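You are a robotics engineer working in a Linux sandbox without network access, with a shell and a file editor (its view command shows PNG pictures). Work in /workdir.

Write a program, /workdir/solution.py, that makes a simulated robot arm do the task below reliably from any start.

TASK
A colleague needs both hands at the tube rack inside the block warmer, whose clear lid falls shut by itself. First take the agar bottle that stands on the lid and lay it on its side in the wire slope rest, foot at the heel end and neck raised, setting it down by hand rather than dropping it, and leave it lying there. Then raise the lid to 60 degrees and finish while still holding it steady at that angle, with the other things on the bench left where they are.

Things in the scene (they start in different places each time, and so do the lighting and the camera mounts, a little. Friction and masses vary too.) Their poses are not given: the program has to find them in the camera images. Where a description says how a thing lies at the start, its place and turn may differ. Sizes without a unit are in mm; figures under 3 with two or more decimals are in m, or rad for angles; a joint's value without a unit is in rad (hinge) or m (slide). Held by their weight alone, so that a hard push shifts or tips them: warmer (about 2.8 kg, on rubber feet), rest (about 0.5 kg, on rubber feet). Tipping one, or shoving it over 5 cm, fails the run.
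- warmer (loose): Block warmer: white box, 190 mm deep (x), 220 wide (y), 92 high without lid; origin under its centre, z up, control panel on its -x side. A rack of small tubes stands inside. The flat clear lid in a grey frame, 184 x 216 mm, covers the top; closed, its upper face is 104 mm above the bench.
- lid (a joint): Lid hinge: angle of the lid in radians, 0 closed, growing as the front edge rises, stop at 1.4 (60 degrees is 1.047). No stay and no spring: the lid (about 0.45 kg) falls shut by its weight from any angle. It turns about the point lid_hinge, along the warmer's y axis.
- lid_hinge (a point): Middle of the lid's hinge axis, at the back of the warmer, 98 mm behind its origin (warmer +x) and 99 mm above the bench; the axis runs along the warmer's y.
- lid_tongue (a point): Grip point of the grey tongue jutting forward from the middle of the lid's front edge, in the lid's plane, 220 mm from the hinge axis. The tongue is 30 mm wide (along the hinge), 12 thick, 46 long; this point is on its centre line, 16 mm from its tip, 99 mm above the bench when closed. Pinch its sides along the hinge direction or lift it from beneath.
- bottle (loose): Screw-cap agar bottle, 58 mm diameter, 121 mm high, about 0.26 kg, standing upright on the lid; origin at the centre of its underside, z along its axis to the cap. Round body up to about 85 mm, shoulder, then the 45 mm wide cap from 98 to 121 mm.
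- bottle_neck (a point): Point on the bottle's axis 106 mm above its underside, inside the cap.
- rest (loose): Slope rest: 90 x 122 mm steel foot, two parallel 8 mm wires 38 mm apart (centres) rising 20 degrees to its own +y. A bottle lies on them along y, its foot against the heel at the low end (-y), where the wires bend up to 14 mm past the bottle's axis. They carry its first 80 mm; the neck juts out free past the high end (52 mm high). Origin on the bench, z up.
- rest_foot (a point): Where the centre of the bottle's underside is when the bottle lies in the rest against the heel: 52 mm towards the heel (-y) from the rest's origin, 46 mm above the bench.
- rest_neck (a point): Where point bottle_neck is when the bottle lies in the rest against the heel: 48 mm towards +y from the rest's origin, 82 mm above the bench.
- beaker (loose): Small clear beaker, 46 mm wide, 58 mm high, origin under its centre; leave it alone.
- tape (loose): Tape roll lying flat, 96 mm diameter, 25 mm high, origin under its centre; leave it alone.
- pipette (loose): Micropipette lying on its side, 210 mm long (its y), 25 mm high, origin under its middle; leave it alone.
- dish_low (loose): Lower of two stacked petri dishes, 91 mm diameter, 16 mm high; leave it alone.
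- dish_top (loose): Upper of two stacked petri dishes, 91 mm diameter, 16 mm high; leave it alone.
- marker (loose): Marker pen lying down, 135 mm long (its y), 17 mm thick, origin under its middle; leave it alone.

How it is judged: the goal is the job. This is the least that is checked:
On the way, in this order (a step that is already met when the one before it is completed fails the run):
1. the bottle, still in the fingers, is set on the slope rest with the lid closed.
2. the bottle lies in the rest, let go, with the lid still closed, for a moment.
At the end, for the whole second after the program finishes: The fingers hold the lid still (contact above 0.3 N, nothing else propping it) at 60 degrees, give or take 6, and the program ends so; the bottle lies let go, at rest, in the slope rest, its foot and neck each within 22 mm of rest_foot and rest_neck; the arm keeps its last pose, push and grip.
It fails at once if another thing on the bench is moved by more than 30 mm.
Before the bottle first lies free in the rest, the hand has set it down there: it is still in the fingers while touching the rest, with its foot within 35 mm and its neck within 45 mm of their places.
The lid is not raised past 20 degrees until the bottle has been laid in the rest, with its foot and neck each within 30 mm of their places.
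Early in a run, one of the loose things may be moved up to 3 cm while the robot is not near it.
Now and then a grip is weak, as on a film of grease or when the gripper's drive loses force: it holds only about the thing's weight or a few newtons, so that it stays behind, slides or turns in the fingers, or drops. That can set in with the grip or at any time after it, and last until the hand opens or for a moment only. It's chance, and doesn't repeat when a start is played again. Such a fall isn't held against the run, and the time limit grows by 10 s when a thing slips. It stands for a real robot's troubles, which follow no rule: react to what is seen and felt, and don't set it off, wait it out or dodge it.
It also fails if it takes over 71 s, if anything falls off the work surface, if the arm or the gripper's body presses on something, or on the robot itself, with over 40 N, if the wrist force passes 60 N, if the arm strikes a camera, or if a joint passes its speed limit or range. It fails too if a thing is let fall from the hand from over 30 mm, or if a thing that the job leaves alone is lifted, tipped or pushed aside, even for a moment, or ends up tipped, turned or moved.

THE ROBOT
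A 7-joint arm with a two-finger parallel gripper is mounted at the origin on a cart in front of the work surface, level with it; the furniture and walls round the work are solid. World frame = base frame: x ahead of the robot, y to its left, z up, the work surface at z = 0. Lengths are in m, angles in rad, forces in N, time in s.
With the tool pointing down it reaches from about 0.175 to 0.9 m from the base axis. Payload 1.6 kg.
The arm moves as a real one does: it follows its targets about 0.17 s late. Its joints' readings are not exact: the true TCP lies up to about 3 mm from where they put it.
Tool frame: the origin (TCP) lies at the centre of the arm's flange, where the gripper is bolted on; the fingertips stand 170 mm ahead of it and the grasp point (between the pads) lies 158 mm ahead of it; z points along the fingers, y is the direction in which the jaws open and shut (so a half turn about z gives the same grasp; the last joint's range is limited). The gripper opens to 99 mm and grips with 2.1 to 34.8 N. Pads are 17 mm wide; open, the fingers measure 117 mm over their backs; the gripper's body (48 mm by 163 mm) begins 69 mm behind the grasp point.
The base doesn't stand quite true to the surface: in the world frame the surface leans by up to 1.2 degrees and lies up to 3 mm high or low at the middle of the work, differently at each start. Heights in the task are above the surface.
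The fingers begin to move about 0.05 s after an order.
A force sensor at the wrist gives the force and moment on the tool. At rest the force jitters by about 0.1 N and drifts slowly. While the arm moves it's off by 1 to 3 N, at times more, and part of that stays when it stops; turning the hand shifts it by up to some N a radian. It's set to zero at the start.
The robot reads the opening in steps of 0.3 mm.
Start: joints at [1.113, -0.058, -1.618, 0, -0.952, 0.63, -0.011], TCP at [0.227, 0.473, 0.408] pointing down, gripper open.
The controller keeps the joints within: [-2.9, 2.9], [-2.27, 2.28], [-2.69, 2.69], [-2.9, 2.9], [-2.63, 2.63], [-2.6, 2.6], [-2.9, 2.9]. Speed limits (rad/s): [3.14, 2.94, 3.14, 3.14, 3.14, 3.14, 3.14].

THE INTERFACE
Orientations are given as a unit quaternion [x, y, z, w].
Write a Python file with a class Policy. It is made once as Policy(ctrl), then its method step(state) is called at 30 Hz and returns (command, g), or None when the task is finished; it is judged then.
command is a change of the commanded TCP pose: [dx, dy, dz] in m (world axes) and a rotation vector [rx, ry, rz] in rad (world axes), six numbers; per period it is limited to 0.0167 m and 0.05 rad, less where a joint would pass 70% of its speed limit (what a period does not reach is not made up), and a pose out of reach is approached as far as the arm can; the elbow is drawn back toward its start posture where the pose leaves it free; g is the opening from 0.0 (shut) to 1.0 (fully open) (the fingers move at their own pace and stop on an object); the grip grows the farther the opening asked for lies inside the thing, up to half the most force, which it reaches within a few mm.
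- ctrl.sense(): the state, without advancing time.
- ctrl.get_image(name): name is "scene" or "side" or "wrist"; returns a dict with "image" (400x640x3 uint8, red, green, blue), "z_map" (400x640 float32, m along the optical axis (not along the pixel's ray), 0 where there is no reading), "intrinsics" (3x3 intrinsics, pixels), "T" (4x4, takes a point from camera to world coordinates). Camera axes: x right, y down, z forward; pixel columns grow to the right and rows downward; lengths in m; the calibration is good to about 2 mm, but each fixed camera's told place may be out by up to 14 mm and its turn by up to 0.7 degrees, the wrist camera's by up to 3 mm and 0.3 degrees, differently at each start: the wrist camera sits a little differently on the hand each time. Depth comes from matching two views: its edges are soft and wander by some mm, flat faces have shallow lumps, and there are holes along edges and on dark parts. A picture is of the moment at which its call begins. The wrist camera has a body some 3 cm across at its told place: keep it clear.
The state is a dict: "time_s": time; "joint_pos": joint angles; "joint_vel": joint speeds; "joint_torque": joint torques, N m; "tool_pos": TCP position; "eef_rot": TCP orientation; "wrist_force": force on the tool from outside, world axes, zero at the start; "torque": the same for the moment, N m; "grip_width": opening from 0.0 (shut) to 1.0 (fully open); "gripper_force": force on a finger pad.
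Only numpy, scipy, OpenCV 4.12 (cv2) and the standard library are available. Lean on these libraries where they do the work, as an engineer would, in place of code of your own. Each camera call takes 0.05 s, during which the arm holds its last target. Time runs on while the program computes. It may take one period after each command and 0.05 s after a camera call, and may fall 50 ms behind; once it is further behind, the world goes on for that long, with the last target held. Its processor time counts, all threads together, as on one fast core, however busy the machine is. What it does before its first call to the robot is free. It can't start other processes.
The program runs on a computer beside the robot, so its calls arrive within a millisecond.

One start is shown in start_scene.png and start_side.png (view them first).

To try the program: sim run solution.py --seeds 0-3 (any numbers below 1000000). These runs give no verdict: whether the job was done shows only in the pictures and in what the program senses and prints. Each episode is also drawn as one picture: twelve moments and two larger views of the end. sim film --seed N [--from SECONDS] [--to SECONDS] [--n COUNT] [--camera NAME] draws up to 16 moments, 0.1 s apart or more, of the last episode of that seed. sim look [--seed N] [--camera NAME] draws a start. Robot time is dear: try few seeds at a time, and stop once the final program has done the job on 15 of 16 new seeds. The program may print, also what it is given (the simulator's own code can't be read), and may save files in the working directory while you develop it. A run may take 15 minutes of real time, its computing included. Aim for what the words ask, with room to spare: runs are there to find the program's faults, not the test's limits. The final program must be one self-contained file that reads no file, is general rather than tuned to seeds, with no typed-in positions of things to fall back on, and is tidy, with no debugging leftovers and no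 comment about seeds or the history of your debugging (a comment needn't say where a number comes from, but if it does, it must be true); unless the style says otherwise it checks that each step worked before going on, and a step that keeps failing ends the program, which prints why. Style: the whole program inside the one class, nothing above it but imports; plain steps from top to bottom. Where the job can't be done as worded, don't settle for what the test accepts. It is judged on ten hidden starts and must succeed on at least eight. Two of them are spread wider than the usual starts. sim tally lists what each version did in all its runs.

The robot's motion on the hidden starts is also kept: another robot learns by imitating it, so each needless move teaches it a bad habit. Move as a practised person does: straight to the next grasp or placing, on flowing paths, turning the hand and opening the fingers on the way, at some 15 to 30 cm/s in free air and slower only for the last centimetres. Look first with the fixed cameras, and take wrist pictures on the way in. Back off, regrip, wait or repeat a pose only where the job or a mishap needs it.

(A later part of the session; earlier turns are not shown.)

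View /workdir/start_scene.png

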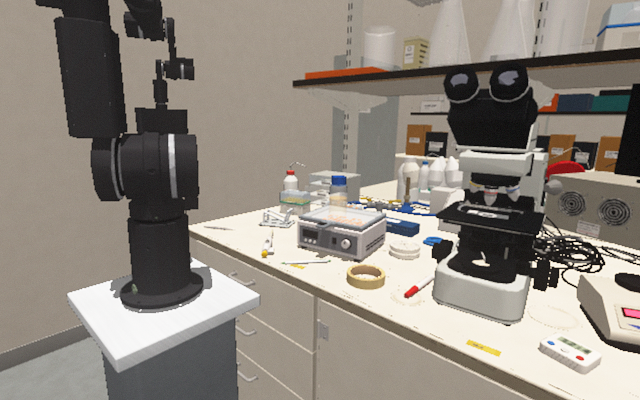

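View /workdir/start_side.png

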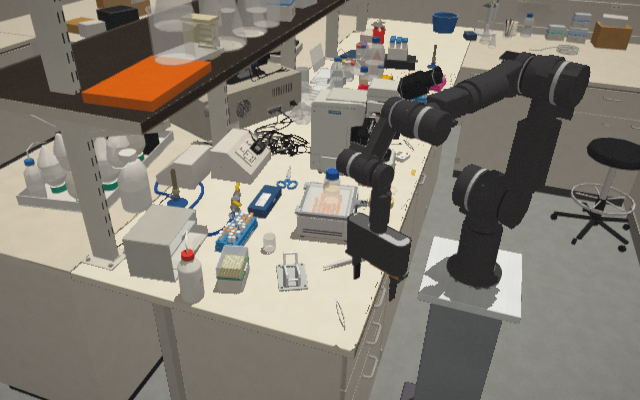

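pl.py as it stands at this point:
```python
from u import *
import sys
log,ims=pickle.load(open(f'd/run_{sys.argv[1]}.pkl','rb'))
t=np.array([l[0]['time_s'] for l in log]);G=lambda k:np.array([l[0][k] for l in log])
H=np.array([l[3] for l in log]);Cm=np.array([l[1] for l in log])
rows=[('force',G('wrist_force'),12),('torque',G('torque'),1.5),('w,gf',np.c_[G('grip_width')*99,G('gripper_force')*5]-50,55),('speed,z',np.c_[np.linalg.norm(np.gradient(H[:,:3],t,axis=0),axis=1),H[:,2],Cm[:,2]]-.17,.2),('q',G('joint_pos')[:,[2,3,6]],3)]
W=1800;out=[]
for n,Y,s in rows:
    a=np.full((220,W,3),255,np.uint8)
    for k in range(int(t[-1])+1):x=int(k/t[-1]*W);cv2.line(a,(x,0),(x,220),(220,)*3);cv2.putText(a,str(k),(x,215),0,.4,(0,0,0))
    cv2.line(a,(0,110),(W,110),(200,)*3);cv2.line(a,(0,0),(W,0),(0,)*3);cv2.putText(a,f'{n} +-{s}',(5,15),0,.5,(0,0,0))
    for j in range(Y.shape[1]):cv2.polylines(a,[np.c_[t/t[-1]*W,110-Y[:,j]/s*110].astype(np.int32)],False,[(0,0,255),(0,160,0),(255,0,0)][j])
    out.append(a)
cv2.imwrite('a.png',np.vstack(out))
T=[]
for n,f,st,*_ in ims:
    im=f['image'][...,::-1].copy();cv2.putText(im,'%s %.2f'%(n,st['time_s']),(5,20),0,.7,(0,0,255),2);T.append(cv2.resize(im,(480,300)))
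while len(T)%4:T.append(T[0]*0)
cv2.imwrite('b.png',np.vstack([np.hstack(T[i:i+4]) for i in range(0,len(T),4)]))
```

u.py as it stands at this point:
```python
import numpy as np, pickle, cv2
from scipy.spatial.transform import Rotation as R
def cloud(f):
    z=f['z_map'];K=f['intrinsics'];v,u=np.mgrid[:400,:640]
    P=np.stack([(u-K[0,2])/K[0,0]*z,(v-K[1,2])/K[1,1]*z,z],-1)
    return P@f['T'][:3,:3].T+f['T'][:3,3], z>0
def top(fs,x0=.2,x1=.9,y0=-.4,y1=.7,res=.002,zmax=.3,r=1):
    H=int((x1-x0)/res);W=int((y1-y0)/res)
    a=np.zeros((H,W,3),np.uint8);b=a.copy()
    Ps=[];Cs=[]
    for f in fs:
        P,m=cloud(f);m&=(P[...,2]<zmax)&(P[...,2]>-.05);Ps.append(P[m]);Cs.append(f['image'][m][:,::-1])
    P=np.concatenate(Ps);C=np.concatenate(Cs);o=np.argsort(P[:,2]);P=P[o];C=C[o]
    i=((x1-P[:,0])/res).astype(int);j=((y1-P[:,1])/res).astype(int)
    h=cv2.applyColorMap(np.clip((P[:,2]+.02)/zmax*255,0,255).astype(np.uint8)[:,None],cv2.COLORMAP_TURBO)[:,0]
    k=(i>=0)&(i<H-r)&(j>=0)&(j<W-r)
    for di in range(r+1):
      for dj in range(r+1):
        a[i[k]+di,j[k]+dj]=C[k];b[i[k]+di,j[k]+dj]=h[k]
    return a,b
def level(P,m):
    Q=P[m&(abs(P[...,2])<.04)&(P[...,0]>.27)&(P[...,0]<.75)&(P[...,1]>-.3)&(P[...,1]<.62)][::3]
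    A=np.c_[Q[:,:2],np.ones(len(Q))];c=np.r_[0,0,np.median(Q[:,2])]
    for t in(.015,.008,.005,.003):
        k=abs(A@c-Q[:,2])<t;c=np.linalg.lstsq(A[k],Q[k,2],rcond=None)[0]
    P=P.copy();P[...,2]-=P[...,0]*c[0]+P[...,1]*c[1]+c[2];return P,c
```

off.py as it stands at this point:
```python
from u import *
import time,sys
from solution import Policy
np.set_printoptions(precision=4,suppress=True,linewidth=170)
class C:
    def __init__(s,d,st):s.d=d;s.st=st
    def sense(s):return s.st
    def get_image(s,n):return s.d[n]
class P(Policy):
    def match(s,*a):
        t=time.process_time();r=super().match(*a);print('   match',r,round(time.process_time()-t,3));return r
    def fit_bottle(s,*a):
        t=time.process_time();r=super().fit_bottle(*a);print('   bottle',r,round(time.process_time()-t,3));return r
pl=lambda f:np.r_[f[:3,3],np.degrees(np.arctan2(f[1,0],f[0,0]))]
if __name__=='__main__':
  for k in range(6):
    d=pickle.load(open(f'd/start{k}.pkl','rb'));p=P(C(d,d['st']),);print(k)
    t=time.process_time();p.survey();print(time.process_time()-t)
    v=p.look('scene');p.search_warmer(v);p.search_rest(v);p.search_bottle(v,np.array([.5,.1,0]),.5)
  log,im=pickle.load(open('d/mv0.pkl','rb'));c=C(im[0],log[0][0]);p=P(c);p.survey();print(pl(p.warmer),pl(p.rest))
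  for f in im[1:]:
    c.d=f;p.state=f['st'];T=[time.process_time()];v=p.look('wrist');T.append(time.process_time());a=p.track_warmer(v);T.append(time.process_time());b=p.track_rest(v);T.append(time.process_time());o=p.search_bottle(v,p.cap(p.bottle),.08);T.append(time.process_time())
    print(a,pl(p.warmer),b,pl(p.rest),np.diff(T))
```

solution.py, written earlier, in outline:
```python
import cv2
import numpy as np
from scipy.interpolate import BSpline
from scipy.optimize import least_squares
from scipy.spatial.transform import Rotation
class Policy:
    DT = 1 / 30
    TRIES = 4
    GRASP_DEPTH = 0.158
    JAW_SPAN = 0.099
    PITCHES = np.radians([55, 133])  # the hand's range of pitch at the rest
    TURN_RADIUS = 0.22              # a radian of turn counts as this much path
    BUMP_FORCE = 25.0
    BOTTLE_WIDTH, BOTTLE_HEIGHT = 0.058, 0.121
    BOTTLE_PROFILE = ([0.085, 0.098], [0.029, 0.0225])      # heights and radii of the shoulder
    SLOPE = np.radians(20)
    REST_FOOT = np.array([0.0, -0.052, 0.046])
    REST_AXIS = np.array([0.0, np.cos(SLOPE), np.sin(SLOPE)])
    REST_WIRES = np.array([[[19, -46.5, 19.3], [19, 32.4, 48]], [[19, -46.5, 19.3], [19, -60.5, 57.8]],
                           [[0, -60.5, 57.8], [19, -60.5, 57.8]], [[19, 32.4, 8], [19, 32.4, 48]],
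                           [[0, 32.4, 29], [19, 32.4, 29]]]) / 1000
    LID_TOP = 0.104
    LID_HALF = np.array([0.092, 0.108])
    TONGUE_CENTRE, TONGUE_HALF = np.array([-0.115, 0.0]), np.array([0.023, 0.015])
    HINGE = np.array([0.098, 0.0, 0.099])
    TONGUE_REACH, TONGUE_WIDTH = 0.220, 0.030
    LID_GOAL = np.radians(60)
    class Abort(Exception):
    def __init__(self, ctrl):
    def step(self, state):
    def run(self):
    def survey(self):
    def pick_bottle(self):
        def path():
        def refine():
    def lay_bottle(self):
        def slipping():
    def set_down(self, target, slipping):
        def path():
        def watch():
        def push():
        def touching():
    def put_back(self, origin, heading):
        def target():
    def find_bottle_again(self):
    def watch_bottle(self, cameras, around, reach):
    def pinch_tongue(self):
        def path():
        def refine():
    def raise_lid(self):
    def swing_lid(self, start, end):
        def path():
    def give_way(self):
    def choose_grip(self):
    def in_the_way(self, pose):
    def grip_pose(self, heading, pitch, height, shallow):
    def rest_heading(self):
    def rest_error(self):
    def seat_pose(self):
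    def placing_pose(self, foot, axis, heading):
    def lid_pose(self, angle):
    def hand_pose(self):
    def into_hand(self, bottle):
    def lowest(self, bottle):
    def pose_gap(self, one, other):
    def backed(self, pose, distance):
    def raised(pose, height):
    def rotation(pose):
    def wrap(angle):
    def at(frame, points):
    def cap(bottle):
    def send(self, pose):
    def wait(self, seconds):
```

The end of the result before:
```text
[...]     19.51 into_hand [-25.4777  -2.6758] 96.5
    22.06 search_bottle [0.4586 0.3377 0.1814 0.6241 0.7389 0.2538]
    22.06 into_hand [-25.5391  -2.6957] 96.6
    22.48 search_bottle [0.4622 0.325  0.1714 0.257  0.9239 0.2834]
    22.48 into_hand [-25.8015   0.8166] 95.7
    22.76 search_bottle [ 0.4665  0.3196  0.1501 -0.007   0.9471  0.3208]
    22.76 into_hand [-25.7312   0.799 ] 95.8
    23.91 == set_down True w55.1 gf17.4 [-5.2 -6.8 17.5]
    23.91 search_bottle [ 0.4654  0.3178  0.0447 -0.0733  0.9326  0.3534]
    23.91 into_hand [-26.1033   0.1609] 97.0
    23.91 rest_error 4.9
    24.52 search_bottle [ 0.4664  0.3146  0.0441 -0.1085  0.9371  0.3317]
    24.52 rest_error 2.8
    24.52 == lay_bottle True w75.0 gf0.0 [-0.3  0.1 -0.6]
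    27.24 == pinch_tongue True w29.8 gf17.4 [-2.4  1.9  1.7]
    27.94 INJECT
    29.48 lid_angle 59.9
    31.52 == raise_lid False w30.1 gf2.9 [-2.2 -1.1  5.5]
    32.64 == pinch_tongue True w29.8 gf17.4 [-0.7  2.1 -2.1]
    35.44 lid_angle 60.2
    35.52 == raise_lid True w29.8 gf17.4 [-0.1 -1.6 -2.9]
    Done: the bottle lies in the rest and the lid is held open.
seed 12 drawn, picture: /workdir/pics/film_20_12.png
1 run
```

```bash
cd /workdir; python3 pl.py cdf8; cp b.png c.png; python3 pl.py 0e81; cp b.png e.png;  python3 pl.py 6761
```

View /workdir/b.png

View /workdir/c.png

View /workdir/e.png

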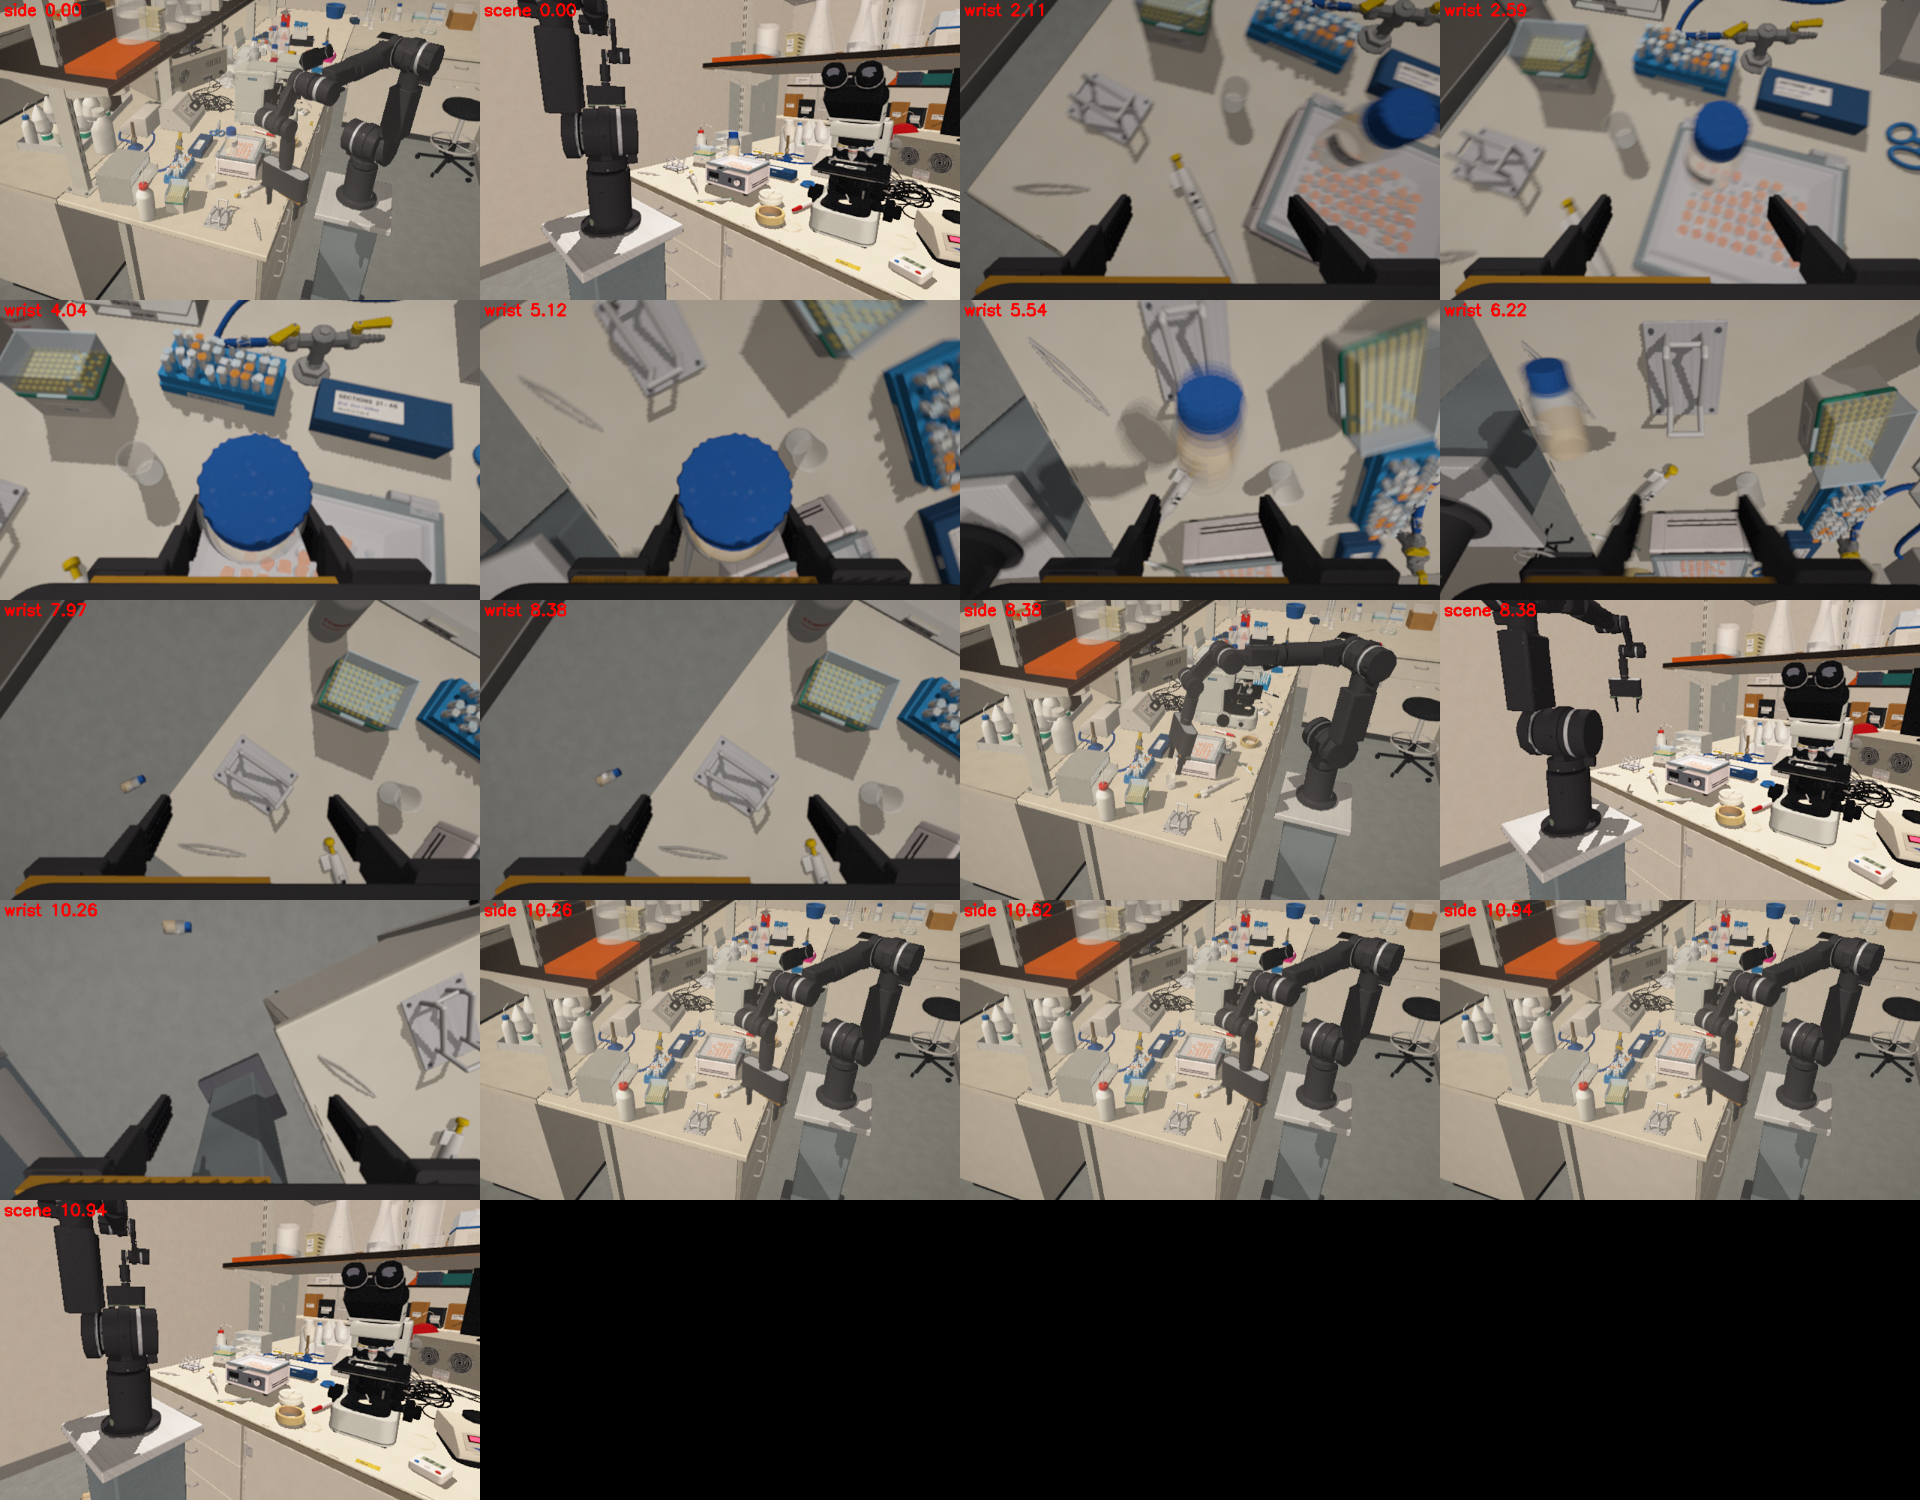

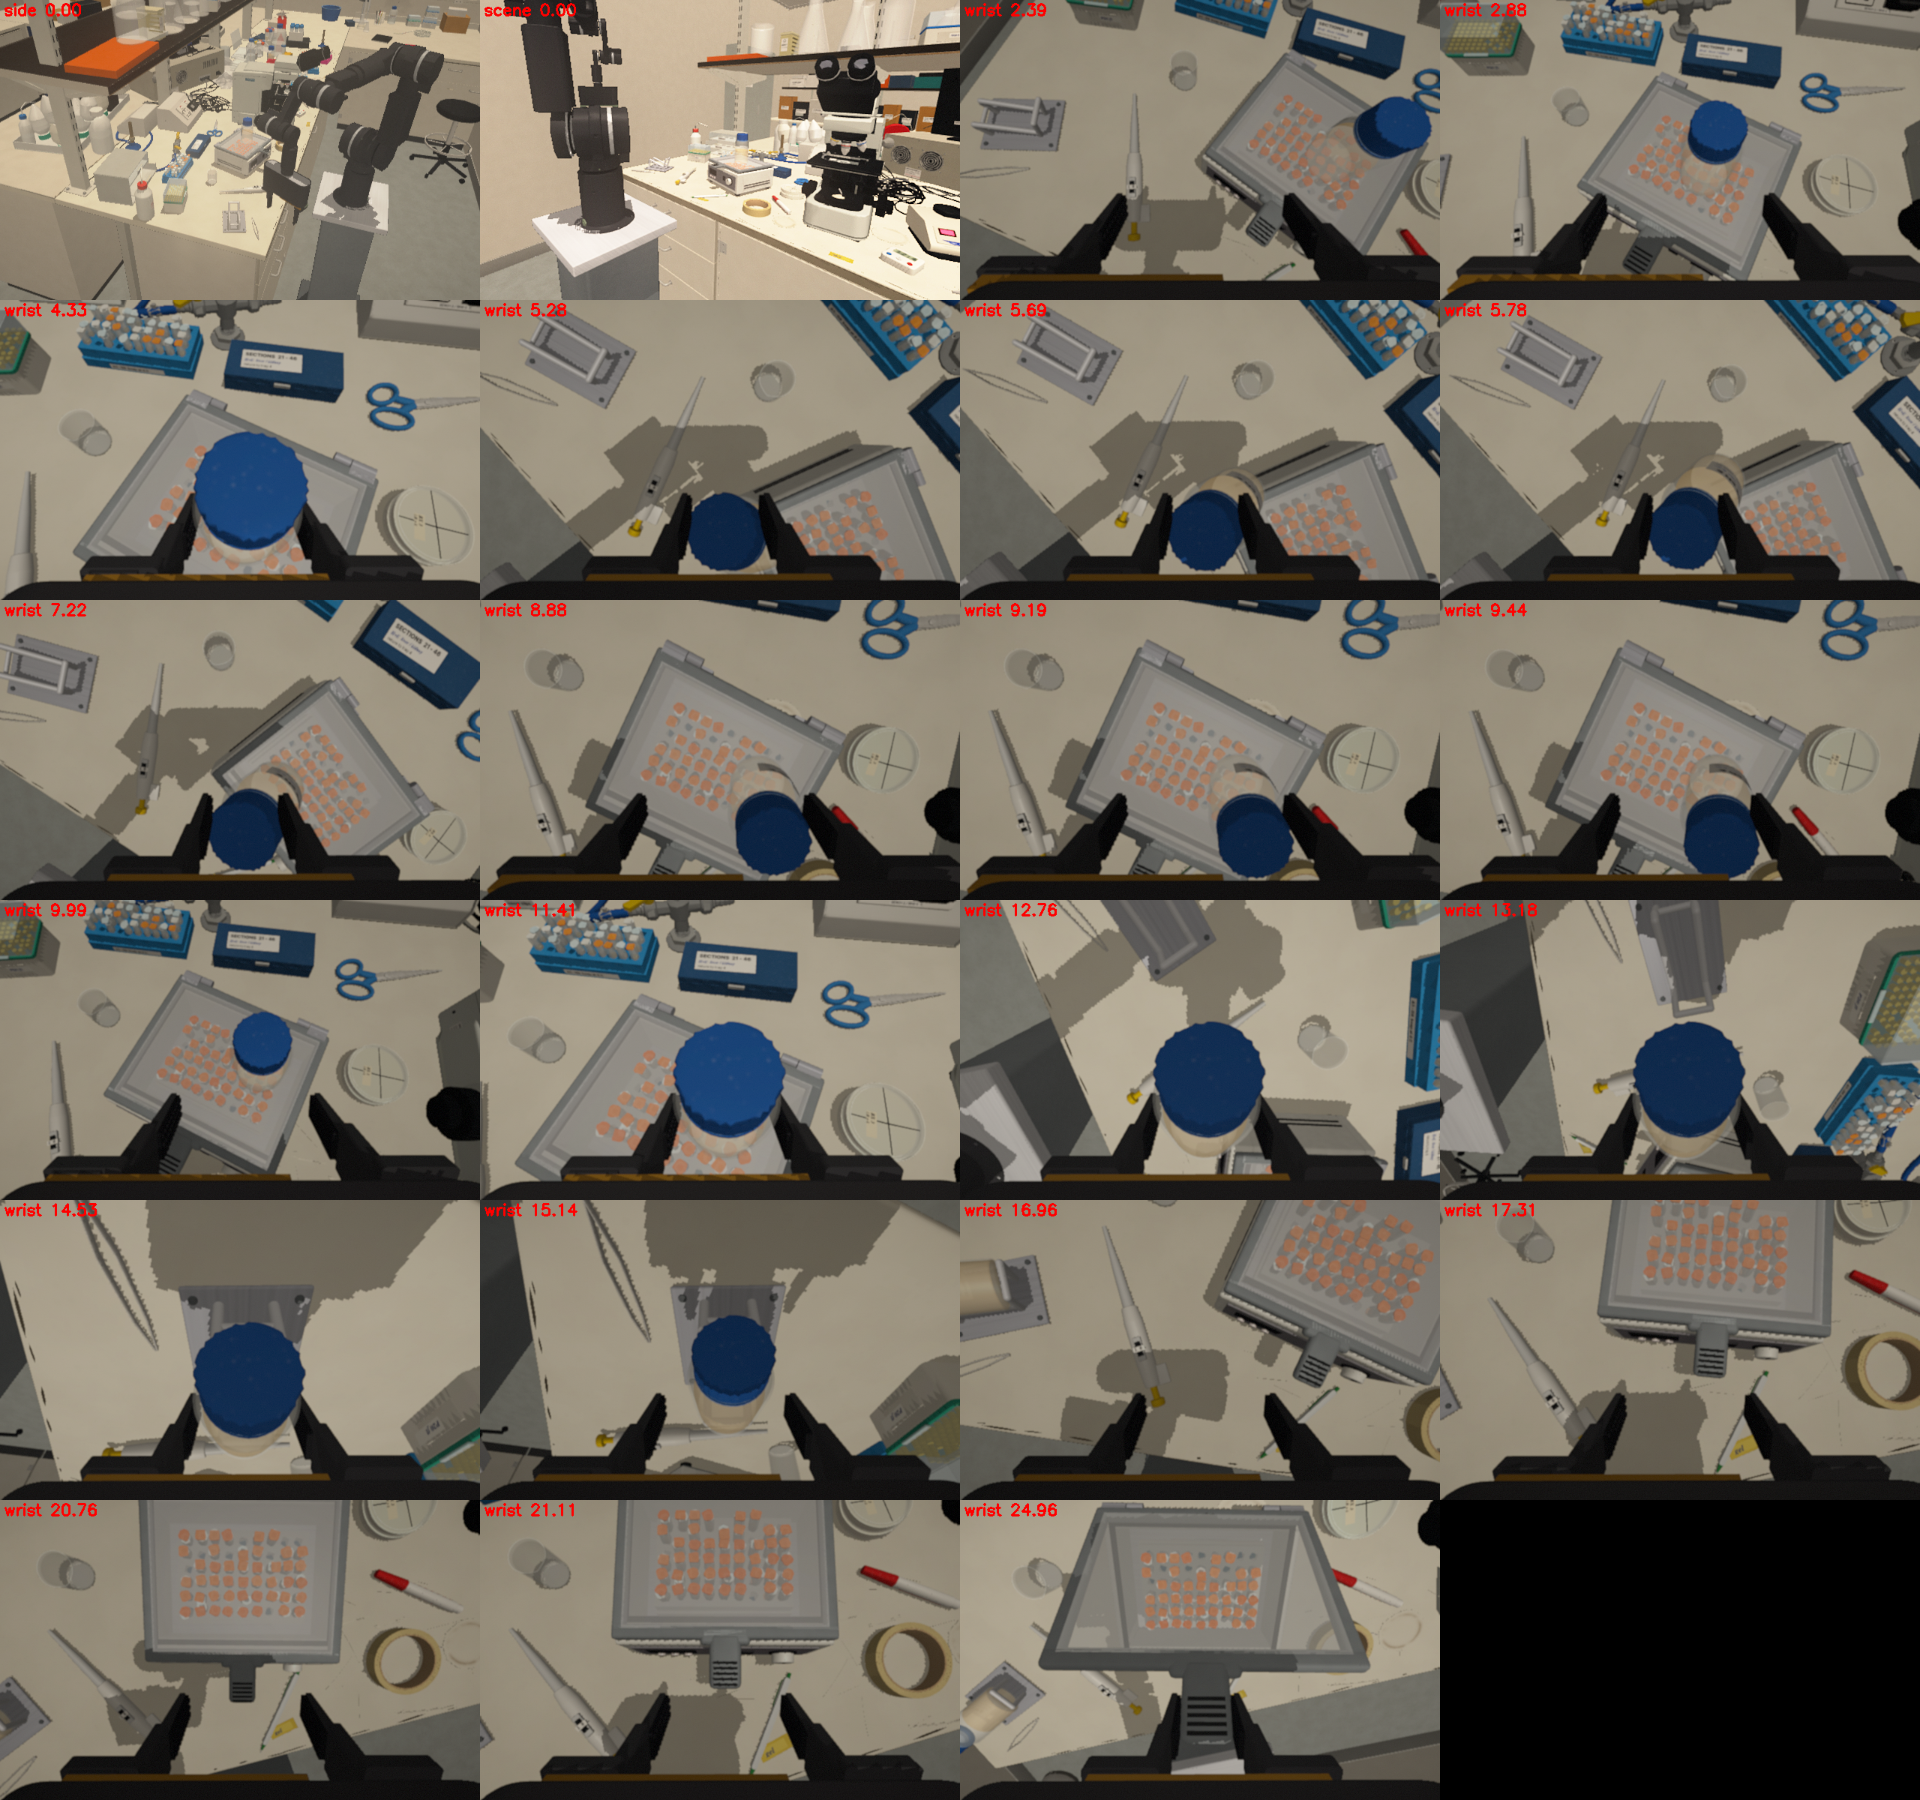

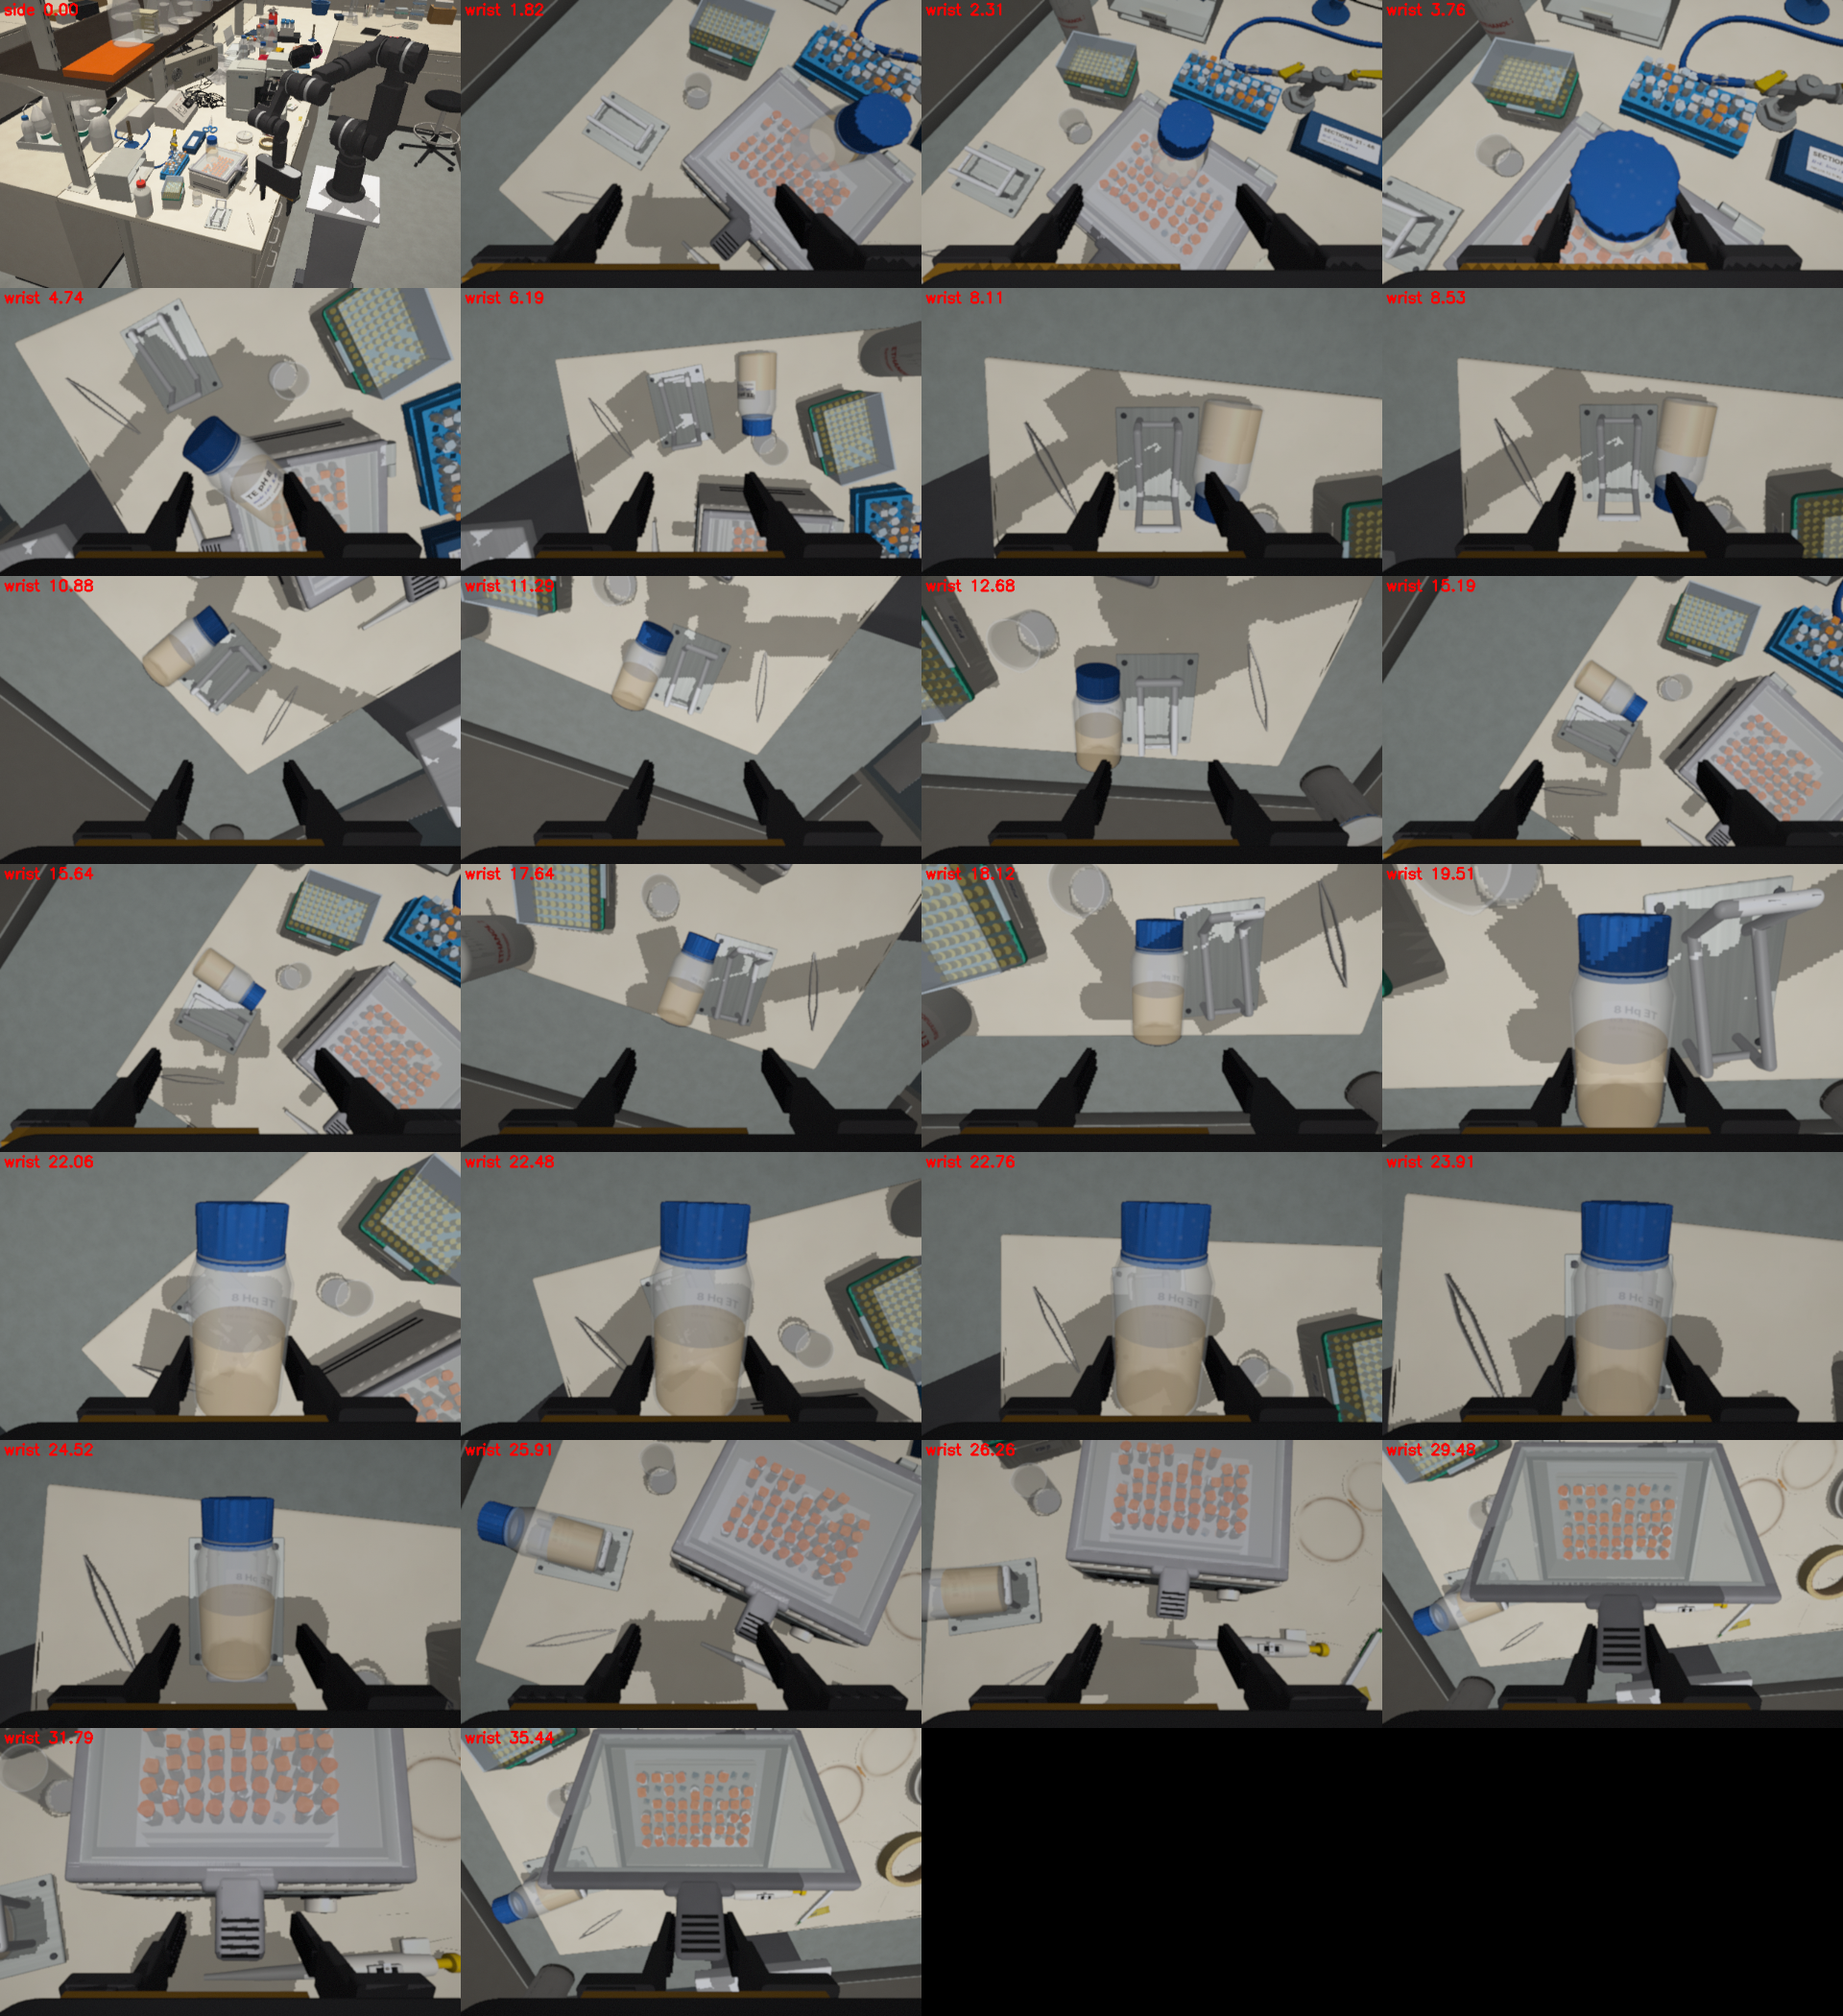

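```bash
cd /workdir; grep "track_rest\|^seed.*ran" o.txt | head -12; cat > rp2.py <<'E'
from u import *
import glob,time
from solution import Policy
from off import C,pl
np.set_printoptions(precision=3,suppress=True,linewidth=170)
class P(Policy):
    def fit_bottle(s,v,cap):
        r=super().fit_bottle(v,cap)
        if r[0]>0:s.sc.append('%s%.2f'%('F' if r[1][0]>.72 else '',r[0]))
        return r
for fn in sorted(glob.glob('d/run_*.pkl')):
    log,ims=pickle.load(open(fn,'rb'));c=C({},log[0][0]);p=P(c);p.sc=[];o=[]
    for i,(n,f,st,w,r) in enumerate(ims):
        c.d={n:f};p.state=st;v=p.look(n);p.warmer=w if w is not None else p.search_warmer(v)
        if i<3:
            Q=v['points'];m=v['solid']&(abs(Q[...,2]-.216)<.008)&(np.hypot(Q[...,0]-p.warmer[0,3],Q[...,1]-p.warmer[1,3])<.1)
            if m.sum():o.append(n+str(np.percentile(cv2.cvtColor(f['image'],cv2.COLOR_RGB2HSV)[m],[25,75],axis=0).T.astype(int).ravel()))
        p.search_bottle(v,np.array([.5,.15,.1]),.6)
    print(fn,*o);print('    ',*p.sc)
E
OMP_NUM_THREADS=1 python3 rp2.py
```

```text
seed 10: ran (26.34 s, 0.06 s of it while the program computed)
    2.39 track_rest True [428.1 334.6  21.1]
    2.88 track_rest False [428.1 334.6  21.1]
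    4.33 track_rest False [428.1 334.6  21.1]
    5.69 track_rest True [433.4 313.   21.9]
    5.78 track_rest True [433.5 312.9  21.3]
    7.22 track_rest True [433.4 313.8  21.5]
    9.44 track_rest False [433.4 313.8  21.5]
    9.99 track_rest False [433.4 313.8  21.5]
    11.41 track_rest False [433.4 313.8  21.5]
    12.76 track_rest True [433.6 311.   21.8]
    13.18 track_rest True [434.4 310.3  21.5]
d/run_01d0.pkl side[109 111 126 141  80  84] wrist[107 110 204 230  38  43] wrist[107 109 204 225  44  61]
     1.00 F0.39 F0.50 1.00 F0.38 1.00 1.00 F0.38 1.00 1.00 1.00 1.00 F0.57 1.00 0.99 0.99
d/run_0c69.pkl side[107 108 170 183  84 141] wrist[107 108 195 214  54  58] wrist[107 108 194 208  61  64]
     0.99 1.00 F0.45 1.00 F0.41 1.00 1.00 F0.38 F0.39 1.00 1.00 F0.42 1.00 1.00 1.00 1.00 1.00 1.00 1.00
d/run_0e81.pkl side[107 108 173 191  80 177] wrist[108 109 204 226  45  50] wrist[108 109 201 223  55  58]
     0.99 F0.85 F0.44 F0.47 F0.45 F0.48 1.00 F0.40 1.00 1.00 F0.40 1.00 F0.42 F0.42 F0.47 1.00 1.00 1.00 1.00 0.98 1.00 1.00 1.00 1.00 1.00 F0.68 1.00 F0.55 F0.48 1.00 0.99 1.00 1.00 1.00 1.00 1.00 1.00 1.00 1.00 1.00 1.00 1.00 1.00 1.00 1.00 1.00 1.00 1.00 1.00 1.00 1.00 1.00 1.00 1.00 1.00 1.00 0.99 1.00 1.00
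d/run_2235.pkl side[107 107 164 185  72 167] wrist[107 109 201 229  36  43] wrist[107 108 200 221  46  56]
     0.98 1.00 F0.44 1.00 F0.41 F0.35 1.00 1.00 1.00 1.00 0.99 0.99
d/run_625c.pkl side[107 107 167 180  99 142] wrist[111 114  74  88  54  57] wrist[114 116  65  74  68  70]
     0.99 F0.87 1.00 1.00 1.00 1.00 1.00 F0.87 1.00 1.00 0.99 0.99
d/run_6761.pkl side[111 112  97 116 125 146] scene[109 109 210 214 130 141] wrist[108 109 185 220  44  56]
     F0.86 F0.87 1.00 F0.47 1.00 F0.50 1.00 F0.34 1.00 1.00 F0.48 1.00 1.00 F0.50 F0.45 F0.73 F0.85 F0.82
d/run_8d65.pkl side[107 108 180 188 126 159] wrist[107 109 205 228  44  55] wrist[107 108 199 219  51  60]
     0.99 F0.83 1.00 F0.41 F0.49 1.00 F0.37 F0.40 1.00 1.00 1.00 1.00 F0.52 1.00 0.99 0.99 0.99
d/run_99ff.pkl side[109 111  88 145  92 153] wrist[109 111 128 146  47  50] wrist[110 111 122 131  64  67]
     0.98 1.00 1.00 1.00 1.00 F0.46 F0.45 1.00 1.00 1.00 1.00 1.00 1.00 0.99 1.00
d/run_aef5.pkl side[109 112  64 122 107 164] scene[110 111 138 153  97 105] wrist[107 108 202 226  42  46]
     1.00 1.00 1.00 F0.40 1.00 F0.43 1.00 1.00 1.00 1.00 0.99 0.41
d/run_c153.pkl side[107 108 176 185 102 156] wrist[107 109 206 227  49  53] wrist[107 108 199 217  58  63]
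     1.00 F0.85 1.00 F0.47 1.00 F0.42 F0.41 F0.42 1.00 F0.39 0.34 1.00 1.00 1.00 1.00 0.42 1.00 0.99
d/run_cdf8.pkl side[111 114  50  96 108 147] scene[111 111 131 139 141 152] wrist[107 108 200 222  46  55]
     1.00 1.00 F0.48 F0.40 1.00 F0.56 F0.47 1.00 1.00 1.00 1.00 1.00 1.00 1.00 1.00 1.00 F0.46 1.00 1.00 1.00 F0.53 1.00 1.00 0.42
d/run_e4f4.pkl side[113 116  61  68  95 101] wrist[110 113 103 130  42  45] wrist[112 114  75  85  65  67]
     1.00 F0.88 1.00 F0.57 1.00 F0.51 1.00 1.00 1.00 1.00 1.00 1.00 0.99
d/run_e867.pkl side[108 108 184 194  98 164] wrist[108 110 210 237  38  42] wrist[107 109 209 230  53  55]
     0.99 1.00 1.00 1.00 1.00 F0.40 F0.41 1.00 F0.43 F0.39 1.00 F0.60 F0.59 0.99 1.00 0.41 1.00 F0.44 F0.44 F0.52 1.00 F0.49 F0.46 F0.54 1.00 1.00 F0.63 1.00 1.00 1.00 1.00 1.00 1.00 1.00 1.00 1.00 1.00 1.00 0.97
```

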